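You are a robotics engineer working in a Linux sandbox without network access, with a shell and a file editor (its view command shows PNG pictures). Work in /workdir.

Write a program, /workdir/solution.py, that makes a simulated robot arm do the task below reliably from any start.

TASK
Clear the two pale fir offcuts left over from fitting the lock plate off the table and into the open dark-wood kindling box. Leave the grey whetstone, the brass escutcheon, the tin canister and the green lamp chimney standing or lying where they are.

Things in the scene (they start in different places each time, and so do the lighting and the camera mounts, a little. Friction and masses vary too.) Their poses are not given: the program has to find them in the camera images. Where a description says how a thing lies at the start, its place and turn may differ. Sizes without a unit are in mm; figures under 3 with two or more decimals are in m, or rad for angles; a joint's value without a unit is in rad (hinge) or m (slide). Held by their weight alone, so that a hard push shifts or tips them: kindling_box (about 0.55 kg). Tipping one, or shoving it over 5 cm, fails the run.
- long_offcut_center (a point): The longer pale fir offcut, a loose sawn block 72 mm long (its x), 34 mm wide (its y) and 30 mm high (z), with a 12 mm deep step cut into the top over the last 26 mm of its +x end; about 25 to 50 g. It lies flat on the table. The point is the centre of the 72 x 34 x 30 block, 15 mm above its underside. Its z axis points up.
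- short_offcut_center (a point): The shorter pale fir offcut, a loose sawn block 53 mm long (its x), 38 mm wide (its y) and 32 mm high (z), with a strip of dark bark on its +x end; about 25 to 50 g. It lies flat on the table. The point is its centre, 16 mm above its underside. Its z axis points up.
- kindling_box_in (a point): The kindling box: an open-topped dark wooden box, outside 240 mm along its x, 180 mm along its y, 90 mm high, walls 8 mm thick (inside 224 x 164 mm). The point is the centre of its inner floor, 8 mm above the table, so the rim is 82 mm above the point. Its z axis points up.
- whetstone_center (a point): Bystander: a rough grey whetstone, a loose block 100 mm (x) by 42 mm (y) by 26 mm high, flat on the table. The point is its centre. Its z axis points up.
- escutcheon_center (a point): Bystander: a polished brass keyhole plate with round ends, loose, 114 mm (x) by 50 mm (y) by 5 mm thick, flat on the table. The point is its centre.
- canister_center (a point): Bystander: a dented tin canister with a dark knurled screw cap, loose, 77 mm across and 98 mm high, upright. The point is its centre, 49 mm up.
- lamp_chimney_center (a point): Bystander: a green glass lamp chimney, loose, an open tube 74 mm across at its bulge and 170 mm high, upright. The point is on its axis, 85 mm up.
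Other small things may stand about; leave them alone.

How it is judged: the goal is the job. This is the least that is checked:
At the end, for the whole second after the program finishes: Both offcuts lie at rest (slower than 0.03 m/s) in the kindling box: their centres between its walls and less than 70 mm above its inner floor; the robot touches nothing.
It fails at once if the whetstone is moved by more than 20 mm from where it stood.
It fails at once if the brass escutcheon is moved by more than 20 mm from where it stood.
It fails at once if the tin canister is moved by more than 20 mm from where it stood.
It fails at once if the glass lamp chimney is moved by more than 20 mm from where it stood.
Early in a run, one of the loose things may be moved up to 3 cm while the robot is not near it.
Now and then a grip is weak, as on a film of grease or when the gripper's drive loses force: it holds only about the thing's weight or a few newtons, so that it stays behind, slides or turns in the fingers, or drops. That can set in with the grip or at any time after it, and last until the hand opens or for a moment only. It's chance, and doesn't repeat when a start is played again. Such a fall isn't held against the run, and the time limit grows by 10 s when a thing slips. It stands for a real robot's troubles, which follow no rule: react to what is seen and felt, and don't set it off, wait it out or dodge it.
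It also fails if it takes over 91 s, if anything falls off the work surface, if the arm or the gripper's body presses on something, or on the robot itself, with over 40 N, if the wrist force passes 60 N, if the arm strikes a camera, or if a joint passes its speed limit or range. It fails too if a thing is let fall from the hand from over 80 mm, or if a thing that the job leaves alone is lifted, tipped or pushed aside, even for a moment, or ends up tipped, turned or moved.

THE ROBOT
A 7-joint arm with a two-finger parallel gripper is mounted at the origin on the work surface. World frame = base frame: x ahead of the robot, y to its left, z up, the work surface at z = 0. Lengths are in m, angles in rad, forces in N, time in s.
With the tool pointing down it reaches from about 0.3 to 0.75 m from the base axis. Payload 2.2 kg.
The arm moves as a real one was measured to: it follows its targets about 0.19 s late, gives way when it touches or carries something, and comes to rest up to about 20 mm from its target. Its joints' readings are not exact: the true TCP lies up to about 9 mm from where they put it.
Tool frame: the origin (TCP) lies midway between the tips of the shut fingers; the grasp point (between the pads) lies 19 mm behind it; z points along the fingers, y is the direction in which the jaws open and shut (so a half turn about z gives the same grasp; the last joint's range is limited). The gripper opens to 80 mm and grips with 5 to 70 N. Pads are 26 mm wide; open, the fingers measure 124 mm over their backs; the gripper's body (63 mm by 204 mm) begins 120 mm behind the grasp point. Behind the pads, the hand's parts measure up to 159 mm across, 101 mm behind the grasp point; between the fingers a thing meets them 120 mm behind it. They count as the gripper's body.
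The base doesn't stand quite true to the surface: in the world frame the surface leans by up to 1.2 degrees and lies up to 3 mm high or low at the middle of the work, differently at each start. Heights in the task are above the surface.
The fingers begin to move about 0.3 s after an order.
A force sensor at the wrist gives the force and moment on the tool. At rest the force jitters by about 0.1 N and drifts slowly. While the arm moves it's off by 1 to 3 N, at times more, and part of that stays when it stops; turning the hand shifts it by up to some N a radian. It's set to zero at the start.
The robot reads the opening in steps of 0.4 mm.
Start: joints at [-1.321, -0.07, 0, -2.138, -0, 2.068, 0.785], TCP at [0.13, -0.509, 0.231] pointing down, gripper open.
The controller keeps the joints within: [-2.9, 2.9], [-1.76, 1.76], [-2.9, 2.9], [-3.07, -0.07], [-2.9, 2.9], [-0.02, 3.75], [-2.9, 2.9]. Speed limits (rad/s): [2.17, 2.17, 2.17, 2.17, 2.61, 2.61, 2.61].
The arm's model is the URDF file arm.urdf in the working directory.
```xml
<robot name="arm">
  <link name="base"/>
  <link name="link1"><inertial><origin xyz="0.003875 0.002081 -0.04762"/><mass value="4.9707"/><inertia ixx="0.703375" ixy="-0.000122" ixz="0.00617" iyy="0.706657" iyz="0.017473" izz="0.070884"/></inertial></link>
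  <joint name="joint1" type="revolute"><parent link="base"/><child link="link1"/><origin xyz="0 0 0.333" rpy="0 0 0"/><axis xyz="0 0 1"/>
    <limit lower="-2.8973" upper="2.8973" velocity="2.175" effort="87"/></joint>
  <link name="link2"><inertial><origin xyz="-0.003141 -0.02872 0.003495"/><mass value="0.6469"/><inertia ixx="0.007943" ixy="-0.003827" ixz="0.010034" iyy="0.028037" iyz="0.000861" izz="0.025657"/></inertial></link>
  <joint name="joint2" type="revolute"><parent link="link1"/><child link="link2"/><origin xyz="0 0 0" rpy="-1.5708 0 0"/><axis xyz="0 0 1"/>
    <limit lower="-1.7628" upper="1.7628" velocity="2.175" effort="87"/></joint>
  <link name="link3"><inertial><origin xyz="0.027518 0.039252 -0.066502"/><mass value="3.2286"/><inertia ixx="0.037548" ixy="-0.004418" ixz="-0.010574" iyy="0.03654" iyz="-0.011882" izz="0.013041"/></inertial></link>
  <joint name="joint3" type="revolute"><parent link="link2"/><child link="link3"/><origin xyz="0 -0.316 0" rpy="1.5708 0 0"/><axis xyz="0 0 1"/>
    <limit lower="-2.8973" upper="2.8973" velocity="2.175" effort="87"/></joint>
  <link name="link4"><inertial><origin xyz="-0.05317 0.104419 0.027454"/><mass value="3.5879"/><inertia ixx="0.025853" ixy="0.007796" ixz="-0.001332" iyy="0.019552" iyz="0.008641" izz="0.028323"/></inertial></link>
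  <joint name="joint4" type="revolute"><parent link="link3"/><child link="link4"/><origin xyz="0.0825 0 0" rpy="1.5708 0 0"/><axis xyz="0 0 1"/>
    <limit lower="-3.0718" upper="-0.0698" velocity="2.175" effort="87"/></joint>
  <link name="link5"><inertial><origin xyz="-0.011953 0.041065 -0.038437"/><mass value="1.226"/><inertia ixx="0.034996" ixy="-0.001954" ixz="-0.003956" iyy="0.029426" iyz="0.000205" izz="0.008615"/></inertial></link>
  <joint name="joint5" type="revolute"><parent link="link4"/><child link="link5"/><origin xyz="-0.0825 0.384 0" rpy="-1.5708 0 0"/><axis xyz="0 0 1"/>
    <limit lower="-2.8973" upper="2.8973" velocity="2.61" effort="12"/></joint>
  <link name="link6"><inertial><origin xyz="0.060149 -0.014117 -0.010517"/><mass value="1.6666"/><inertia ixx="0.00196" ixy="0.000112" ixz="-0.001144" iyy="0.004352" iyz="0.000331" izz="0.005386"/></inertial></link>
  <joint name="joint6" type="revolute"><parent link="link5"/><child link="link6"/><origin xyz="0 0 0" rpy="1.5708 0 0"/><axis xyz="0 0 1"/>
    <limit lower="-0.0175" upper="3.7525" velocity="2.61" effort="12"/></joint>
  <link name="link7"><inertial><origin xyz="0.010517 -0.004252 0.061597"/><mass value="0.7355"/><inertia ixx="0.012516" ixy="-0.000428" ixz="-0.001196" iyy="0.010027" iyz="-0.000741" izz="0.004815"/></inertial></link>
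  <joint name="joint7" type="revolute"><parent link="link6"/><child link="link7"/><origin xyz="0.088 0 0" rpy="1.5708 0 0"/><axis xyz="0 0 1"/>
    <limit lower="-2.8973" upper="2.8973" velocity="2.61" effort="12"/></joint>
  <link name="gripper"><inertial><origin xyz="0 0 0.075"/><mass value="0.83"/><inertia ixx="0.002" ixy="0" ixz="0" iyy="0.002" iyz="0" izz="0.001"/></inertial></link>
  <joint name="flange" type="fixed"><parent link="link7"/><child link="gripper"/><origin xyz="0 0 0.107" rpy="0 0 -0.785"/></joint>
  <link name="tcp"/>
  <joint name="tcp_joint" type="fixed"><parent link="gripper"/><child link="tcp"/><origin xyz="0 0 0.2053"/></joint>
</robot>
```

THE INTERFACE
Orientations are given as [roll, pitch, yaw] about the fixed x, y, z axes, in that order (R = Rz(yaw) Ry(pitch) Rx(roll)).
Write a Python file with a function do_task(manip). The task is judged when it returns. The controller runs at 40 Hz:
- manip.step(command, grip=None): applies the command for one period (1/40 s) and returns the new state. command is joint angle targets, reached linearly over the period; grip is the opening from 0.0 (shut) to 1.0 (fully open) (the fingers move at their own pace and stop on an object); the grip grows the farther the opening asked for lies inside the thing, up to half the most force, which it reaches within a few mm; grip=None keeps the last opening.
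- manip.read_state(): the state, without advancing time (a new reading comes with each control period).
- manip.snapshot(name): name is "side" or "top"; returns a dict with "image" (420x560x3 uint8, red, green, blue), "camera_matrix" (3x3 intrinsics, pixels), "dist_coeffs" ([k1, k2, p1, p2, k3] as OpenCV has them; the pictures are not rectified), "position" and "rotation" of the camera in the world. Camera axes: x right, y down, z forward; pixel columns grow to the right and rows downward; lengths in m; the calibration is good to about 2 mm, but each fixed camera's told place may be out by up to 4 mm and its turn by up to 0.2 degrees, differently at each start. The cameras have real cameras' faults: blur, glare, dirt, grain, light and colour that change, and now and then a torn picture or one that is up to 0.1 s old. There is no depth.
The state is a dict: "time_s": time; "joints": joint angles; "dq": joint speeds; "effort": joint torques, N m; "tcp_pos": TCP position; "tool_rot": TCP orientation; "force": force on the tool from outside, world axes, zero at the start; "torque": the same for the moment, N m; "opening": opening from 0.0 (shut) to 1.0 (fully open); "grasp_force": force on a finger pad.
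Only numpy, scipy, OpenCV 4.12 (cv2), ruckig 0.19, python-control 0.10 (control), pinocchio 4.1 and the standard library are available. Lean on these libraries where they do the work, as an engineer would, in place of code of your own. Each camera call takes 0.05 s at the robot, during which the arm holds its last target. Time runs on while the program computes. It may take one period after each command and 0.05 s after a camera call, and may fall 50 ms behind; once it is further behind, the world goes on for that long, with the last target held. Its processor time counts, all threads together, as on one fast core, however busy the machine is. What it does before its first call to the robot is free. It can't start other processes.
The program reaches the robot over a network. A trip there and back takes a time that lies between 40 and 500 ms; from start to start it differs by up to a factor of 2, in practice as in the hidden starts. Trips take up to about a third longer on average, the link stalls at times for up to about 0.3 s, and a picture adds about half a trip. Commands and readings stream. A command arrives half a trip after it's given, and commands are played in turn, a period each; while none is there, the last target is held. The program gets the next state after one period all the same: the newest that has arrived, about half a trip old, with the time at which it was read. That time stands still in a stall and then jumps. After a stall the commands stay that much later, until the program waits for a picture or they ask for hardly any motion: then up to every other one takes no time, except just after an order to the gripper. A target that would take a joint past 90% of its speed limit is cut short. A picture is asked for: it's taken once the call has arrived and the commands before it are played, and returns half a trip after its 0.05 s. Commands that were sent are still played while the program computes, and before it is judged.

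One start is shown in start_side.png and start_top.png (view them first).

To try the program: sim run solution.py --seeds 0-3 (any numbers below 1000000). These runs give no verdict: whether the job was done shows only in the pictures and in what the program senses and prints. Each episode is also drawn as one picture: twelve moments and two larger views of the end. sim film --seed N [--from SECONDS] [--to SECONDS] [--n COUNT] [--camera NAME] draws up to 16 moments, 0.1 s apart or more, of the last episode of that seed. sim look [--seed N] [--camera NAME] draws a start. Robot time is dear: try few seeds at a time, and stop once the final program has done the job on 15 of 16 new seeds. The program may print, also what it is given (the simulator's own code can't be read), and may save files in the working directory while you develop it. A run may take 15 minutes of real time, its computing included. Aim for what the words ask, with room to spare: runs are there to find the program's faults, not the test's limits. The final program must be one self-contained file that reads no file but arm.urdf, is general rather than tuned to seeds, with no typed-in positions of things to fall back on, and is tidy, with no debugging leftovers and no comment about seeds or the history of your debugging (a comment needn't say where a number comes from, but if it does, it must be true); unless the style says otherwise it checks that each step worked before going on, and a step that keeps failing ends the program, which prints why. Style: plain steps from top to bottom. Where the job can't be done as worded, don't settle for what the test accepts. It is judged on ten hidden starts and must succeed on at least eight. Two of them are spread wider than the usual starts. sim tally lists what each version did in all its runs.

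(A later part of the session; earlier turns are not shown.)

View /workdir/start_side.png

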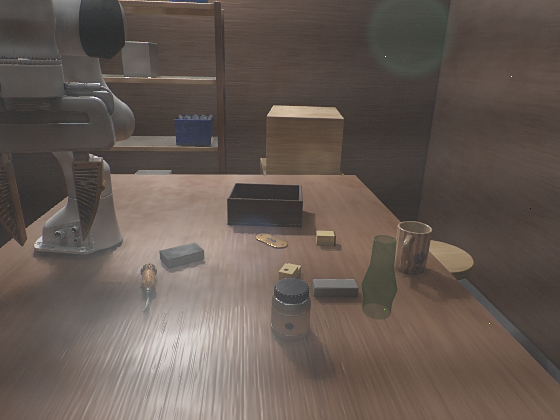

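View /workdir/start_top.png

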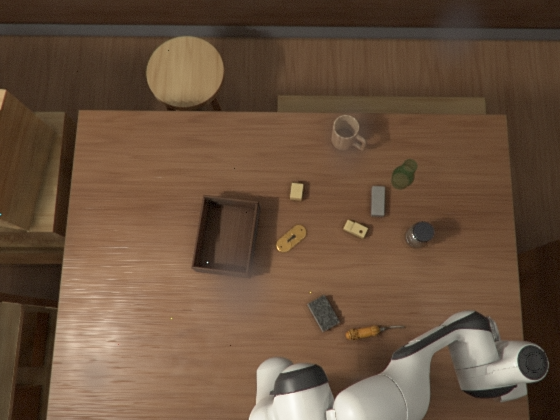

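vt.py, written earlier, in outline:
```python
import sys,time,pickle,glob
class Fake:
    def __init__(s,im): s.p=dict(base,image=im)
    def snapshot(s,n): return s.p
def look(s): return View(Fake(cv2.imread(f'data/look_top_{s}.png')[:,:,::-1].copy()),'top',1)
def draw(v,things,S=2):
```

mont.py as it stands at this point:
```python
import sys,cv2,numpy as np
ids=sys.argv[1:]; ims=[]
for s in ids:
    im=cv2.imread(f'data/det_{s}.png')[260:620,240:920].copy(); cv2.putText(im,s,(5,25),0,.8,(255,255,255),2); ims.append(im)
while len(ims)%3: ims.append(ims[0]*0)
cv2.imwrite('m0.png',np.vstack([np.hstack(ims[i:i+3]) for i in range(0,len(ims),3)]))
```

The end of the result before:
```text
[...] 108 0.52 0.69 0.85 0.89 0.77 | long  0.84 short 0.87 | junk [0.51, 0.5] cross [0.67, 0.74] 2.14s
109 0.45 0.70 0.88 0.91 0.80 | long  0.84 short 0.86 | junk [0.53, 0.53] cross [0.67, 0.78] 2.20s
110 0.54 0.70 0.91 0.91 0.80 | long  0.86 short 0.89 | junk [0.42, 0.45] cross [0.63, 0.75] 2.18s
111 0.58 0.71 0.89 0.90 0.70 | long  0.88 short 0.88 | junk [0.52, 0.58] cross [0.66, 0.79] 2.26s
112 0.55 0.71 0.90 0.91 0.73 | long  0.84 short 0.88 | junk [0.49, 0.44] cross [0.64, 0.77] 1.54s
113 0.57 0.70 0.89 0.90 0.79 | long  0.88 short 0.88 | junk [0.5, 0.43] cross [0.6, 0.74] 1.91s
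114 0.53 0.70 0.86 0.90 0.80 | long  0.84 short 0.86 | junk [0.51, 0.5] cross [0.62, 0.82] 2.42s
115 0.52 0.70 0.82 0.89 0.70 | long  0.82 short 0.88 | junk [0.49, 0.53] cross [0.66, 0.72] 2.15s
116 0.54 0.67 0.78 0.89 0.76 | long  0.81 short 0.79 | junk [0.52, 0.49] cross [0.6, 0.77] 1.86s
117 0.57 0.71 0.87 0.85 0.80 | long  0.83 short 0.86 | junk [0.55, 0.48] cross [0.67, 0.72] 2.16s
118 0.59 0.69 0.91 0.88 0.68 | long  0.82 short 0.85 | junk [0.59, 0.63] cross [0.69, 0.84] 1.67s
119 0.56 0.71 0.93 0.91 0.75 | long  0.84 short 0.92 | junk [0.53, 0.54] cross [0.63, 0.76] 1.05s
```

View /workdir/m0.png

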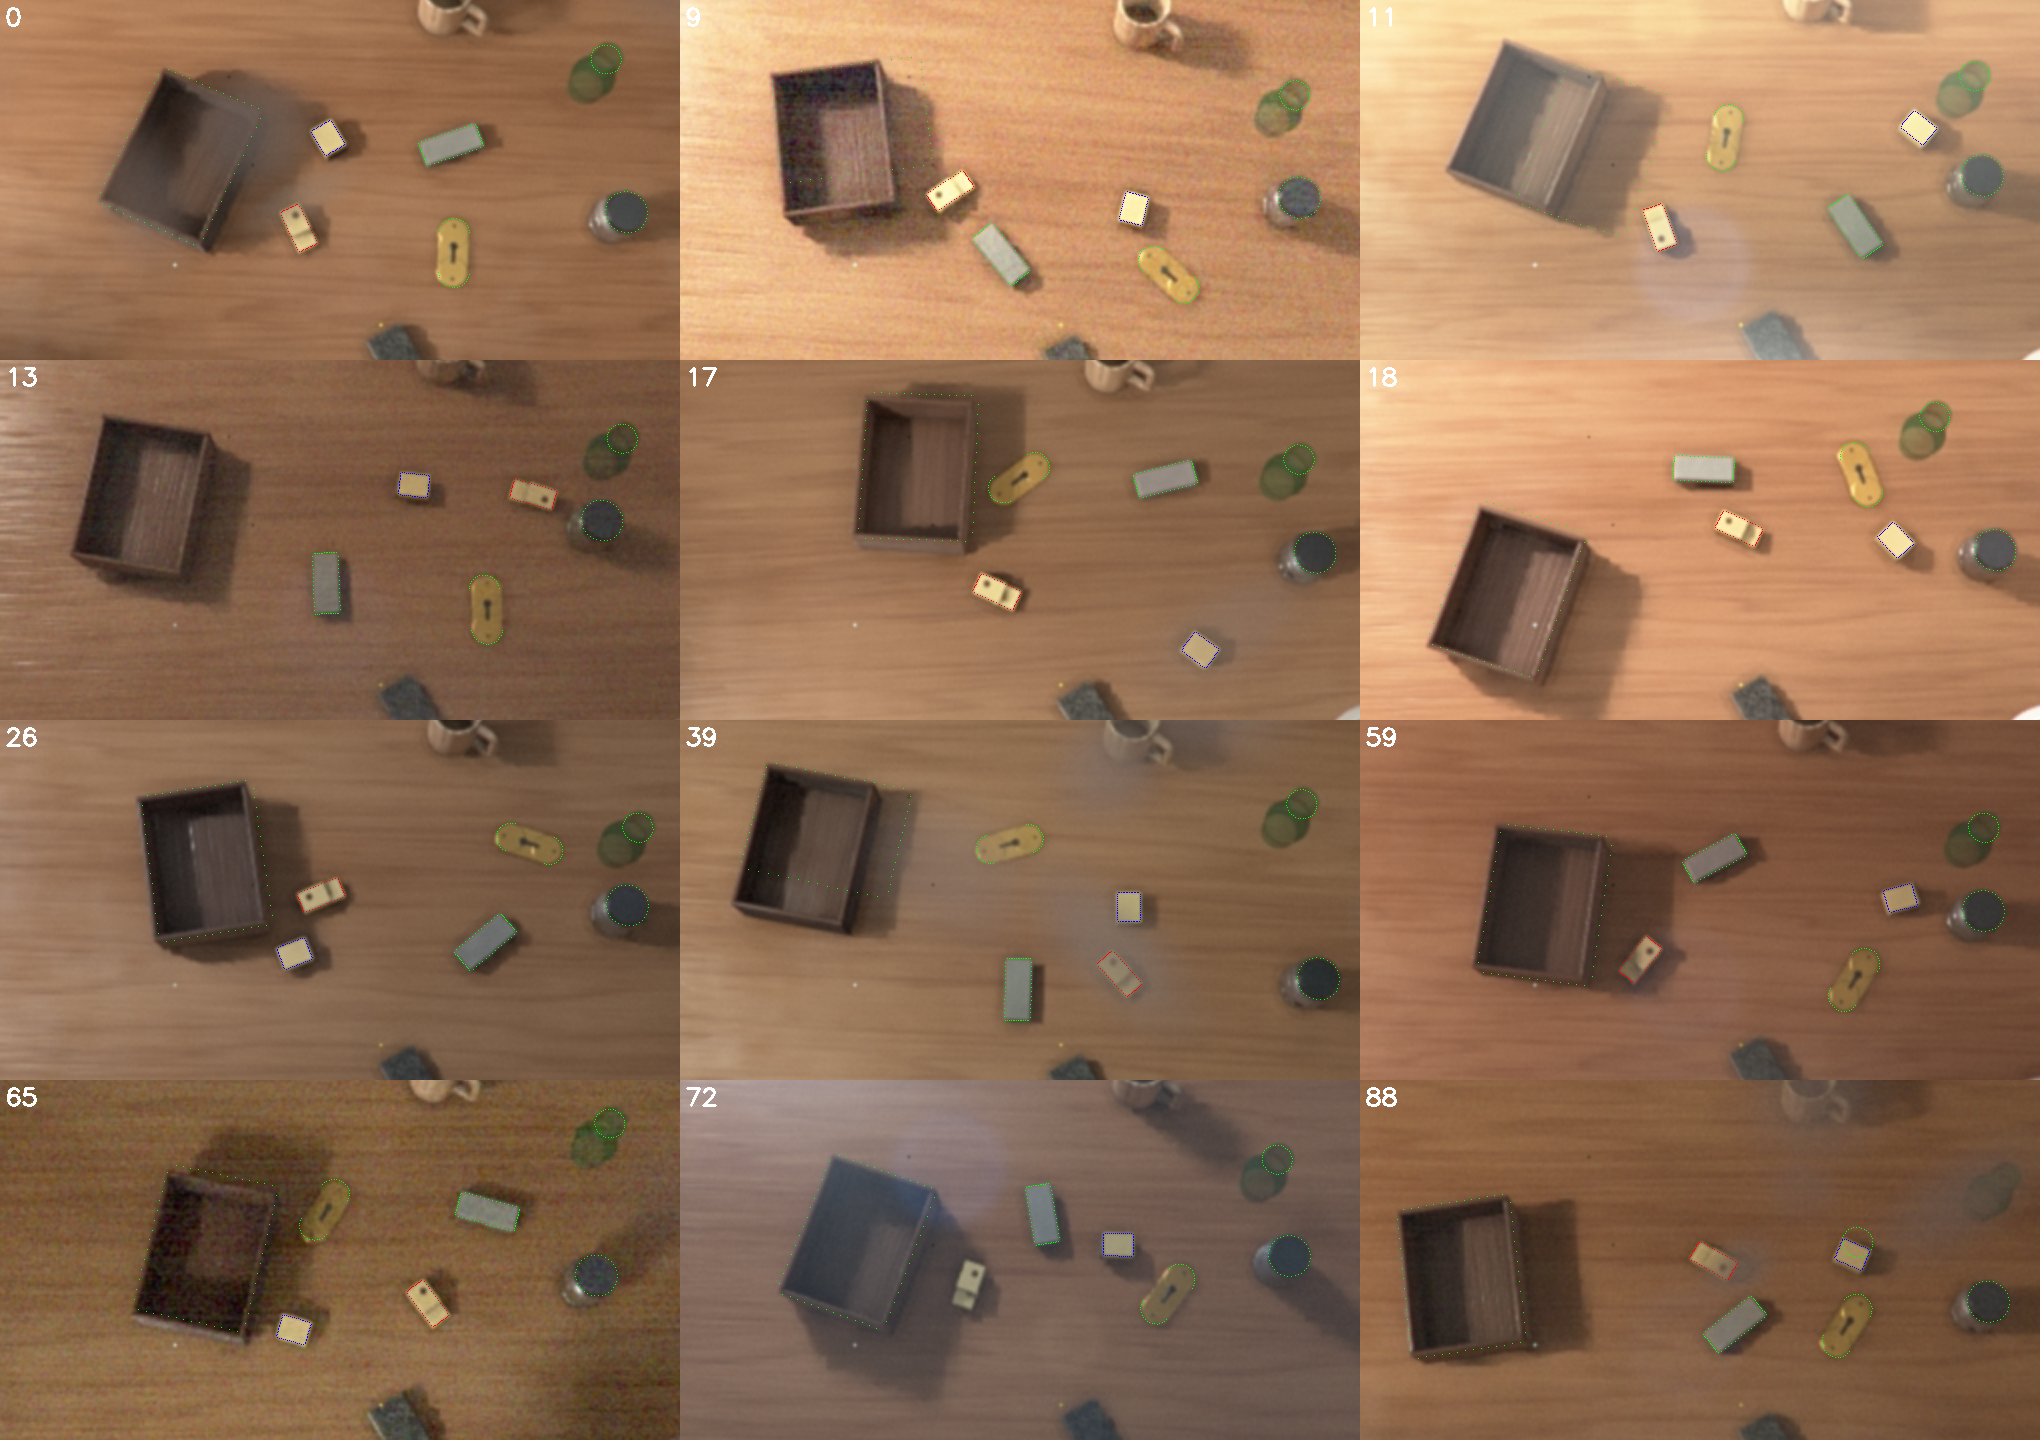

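```bash
cd /workdir; cat > a4.py <<'E'
from vt import *
R={r[0]:r for r in pickle.load(open('data/det.pkl','rb'))}
T=[];S=[]
for s in (0,9,11,13,17,18,26,39,59,65,72,88,70,37,45,95,83,32):
    b=R[s][1][0]; v=look(s); u=v.pixels(np.array([b.x,b.y,.05])).astype(int)
    im=cv2.imread(f'data/look_top_{s}.png')[u[1]-55:u[1]+55,u[0]-55:u[0]+55]
    im=(255*(im/255.)**.6).astype('u1'); T.append(cv2.resize(im,None,fx=3,fy=3,interpolation=cv2.INTER_CUBIC))
for s in range(18): S.append(cv2.resize(cv2.imread(f'data/look_side_{s}.png')[150:250,200:365],None,fx=2,fy=2,interpolation=cv2.INTER_CUBIC))
cv2.imwrite('m0.png',np.vstack([np.hstack(X[i:i+6]) for X in (T,S) for i in (0,6,12)]))
E
python a4.py
```

View /workdir/m0.png

```text
Traceback (most recent call last):
  File "/workdir/a4.py", line 7, in <module>
    im=(255*(im/255.)**.6).astype('u1'); T.append(cv2.resize(im,None,fx=3,fy=3,interpolation=cv2.INTER_CUBIC))
                                                  ~~~~~~~~~~^^^^^^^^^^^^^^^^^^^^^^^^^^^^^^^^^^^^^^^^^^^^^^^^^
cv2.error: OpenCV(4.12.0) /io/opencv/modules/imgproc/src/resize.cpp:4208: error: (-215:Assertion failed) !ssize.empty() in function 'resize'
```

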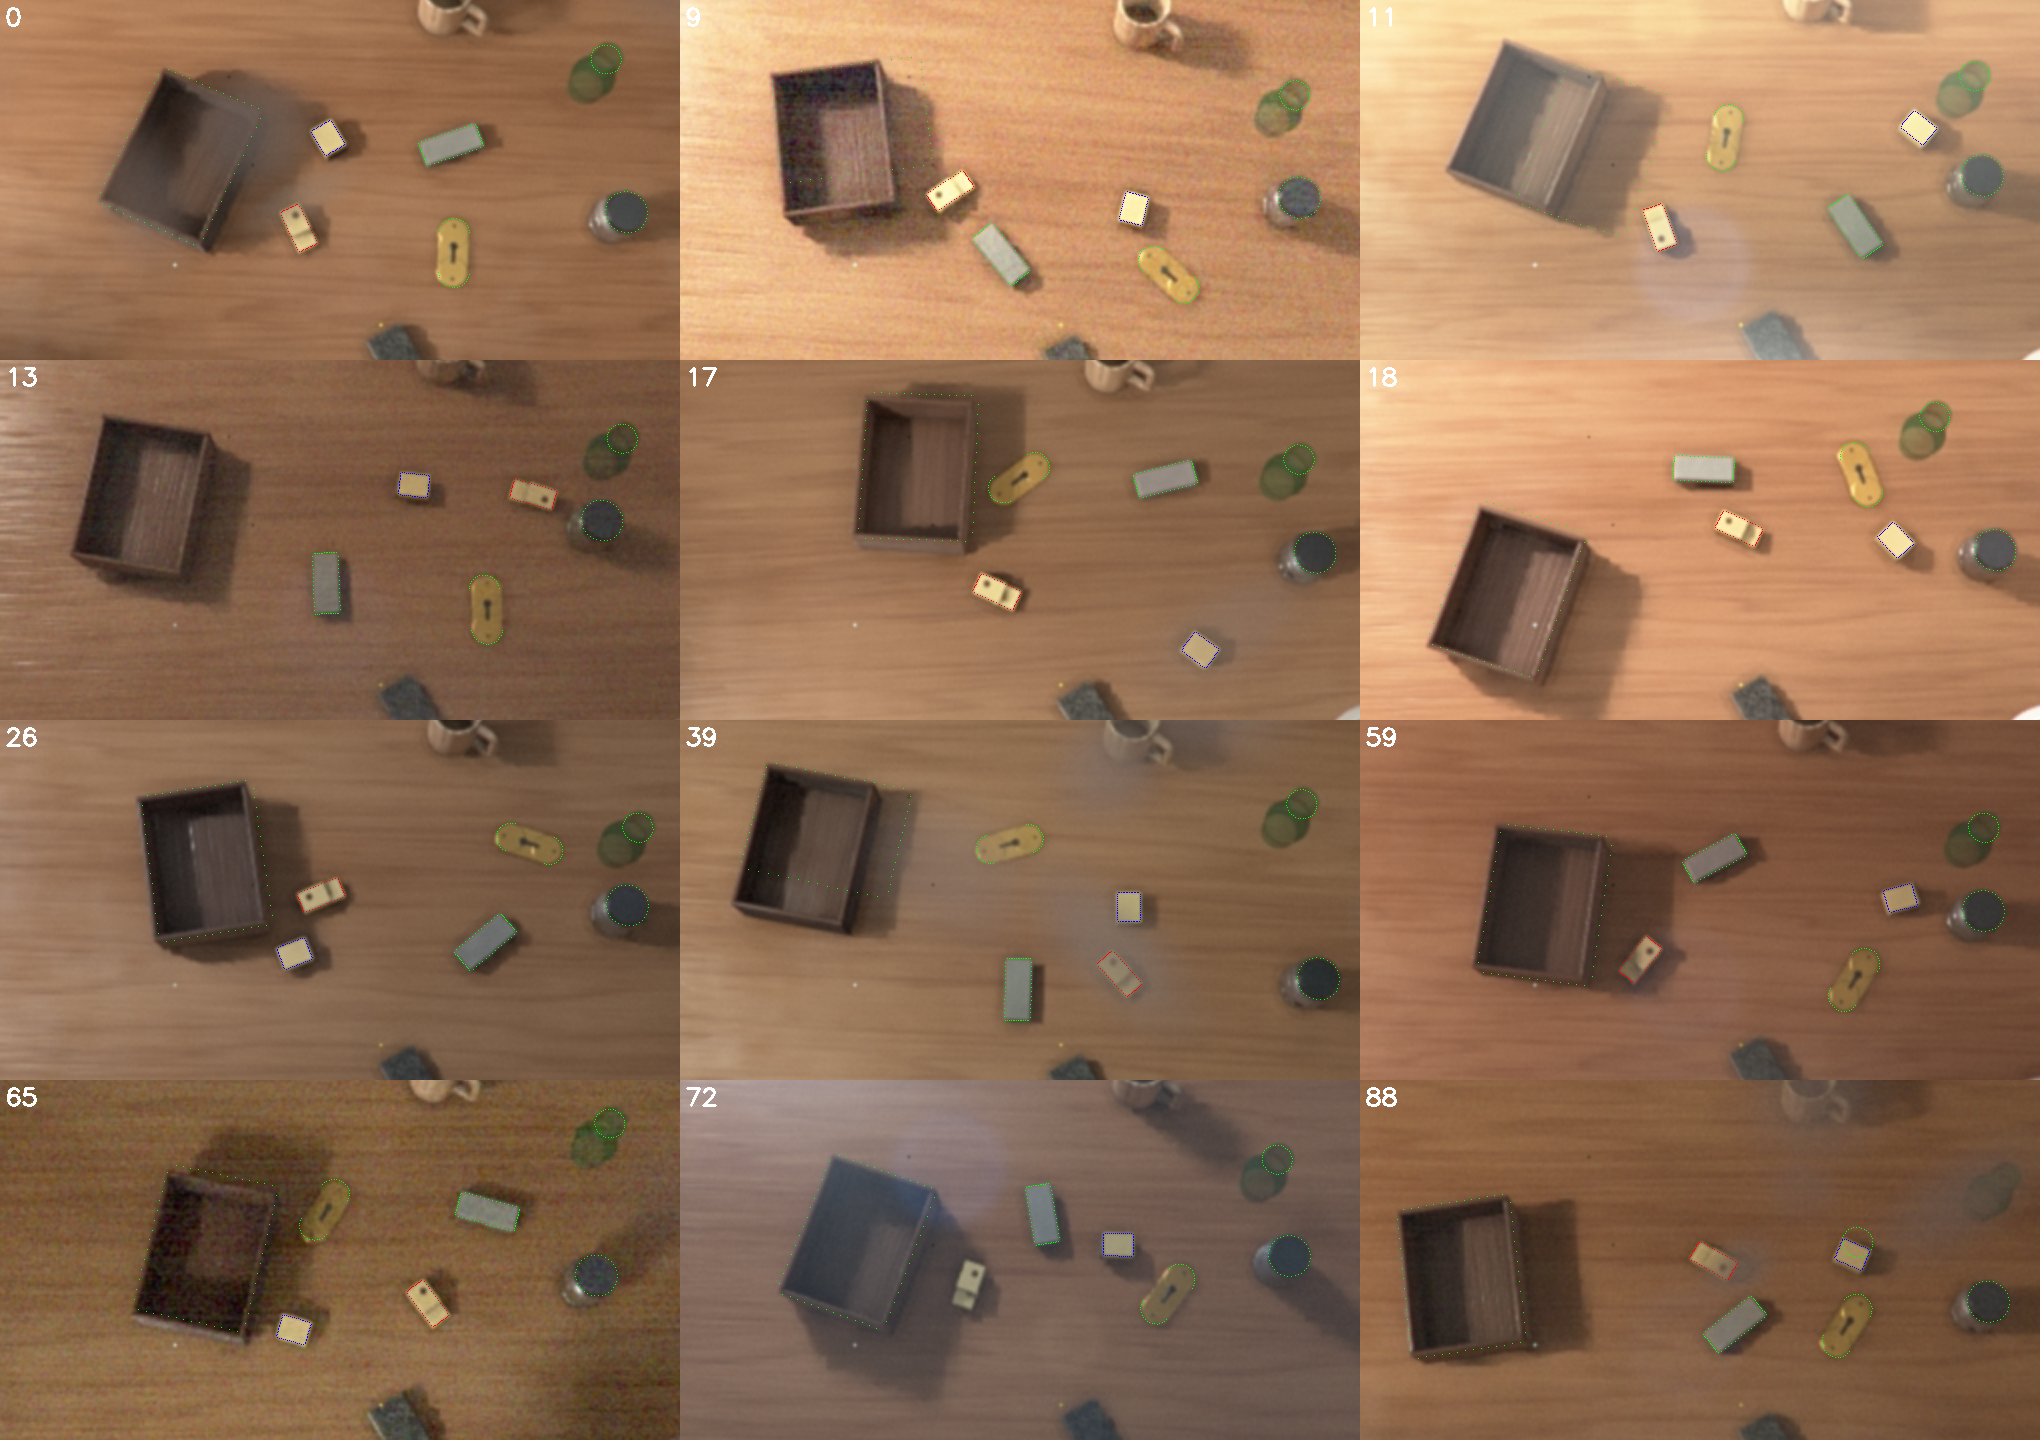

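```bash
cd /workdir; sed -i "s/im=cv2.imread(f'data\/look_top_{s}.png')\[.*/print(s,b.x,b.y); im=cv2.getRectSubPix(cv2.imread(f'data\/look_top_{s}.png'),(110,110),tuple(map(float,u)))/" a4.py; python a4.py; python -c "
import cv2,numpy as np
cv2.imwrite('m1.png',np.hstack([cv2.imread(f'data/det_{s}.png') for s in (70,37)]))"
```

View /workdir/m0.png

View /workdir/m1.png

```text
0 0.556 0.2475
9 0.615 0.264
11 0.566 0.16150000000000003
13 0.30300000000000005 0.8130000000000001
17 0.637 0.1565
18 0.44049999999999995 0.29600000000000004
26 0.5814999999999999 0.20749999999999996
39 0.632 0.30450000000000005
59 0.5105000000000001 0.23850000000000002
65 0.5375 0.20699999999999996
72 0.548 0.252
88 0.492 0.371
70 0.5630000000000001 -0.451
37 0.5615 -0.448
45 0.581 0.3535000000000001
95 0.46499999999999997 0.42400000000000004
83 0.37350000000000005 0.3240000000000001
32 0.38800000000000007 0.3925
```

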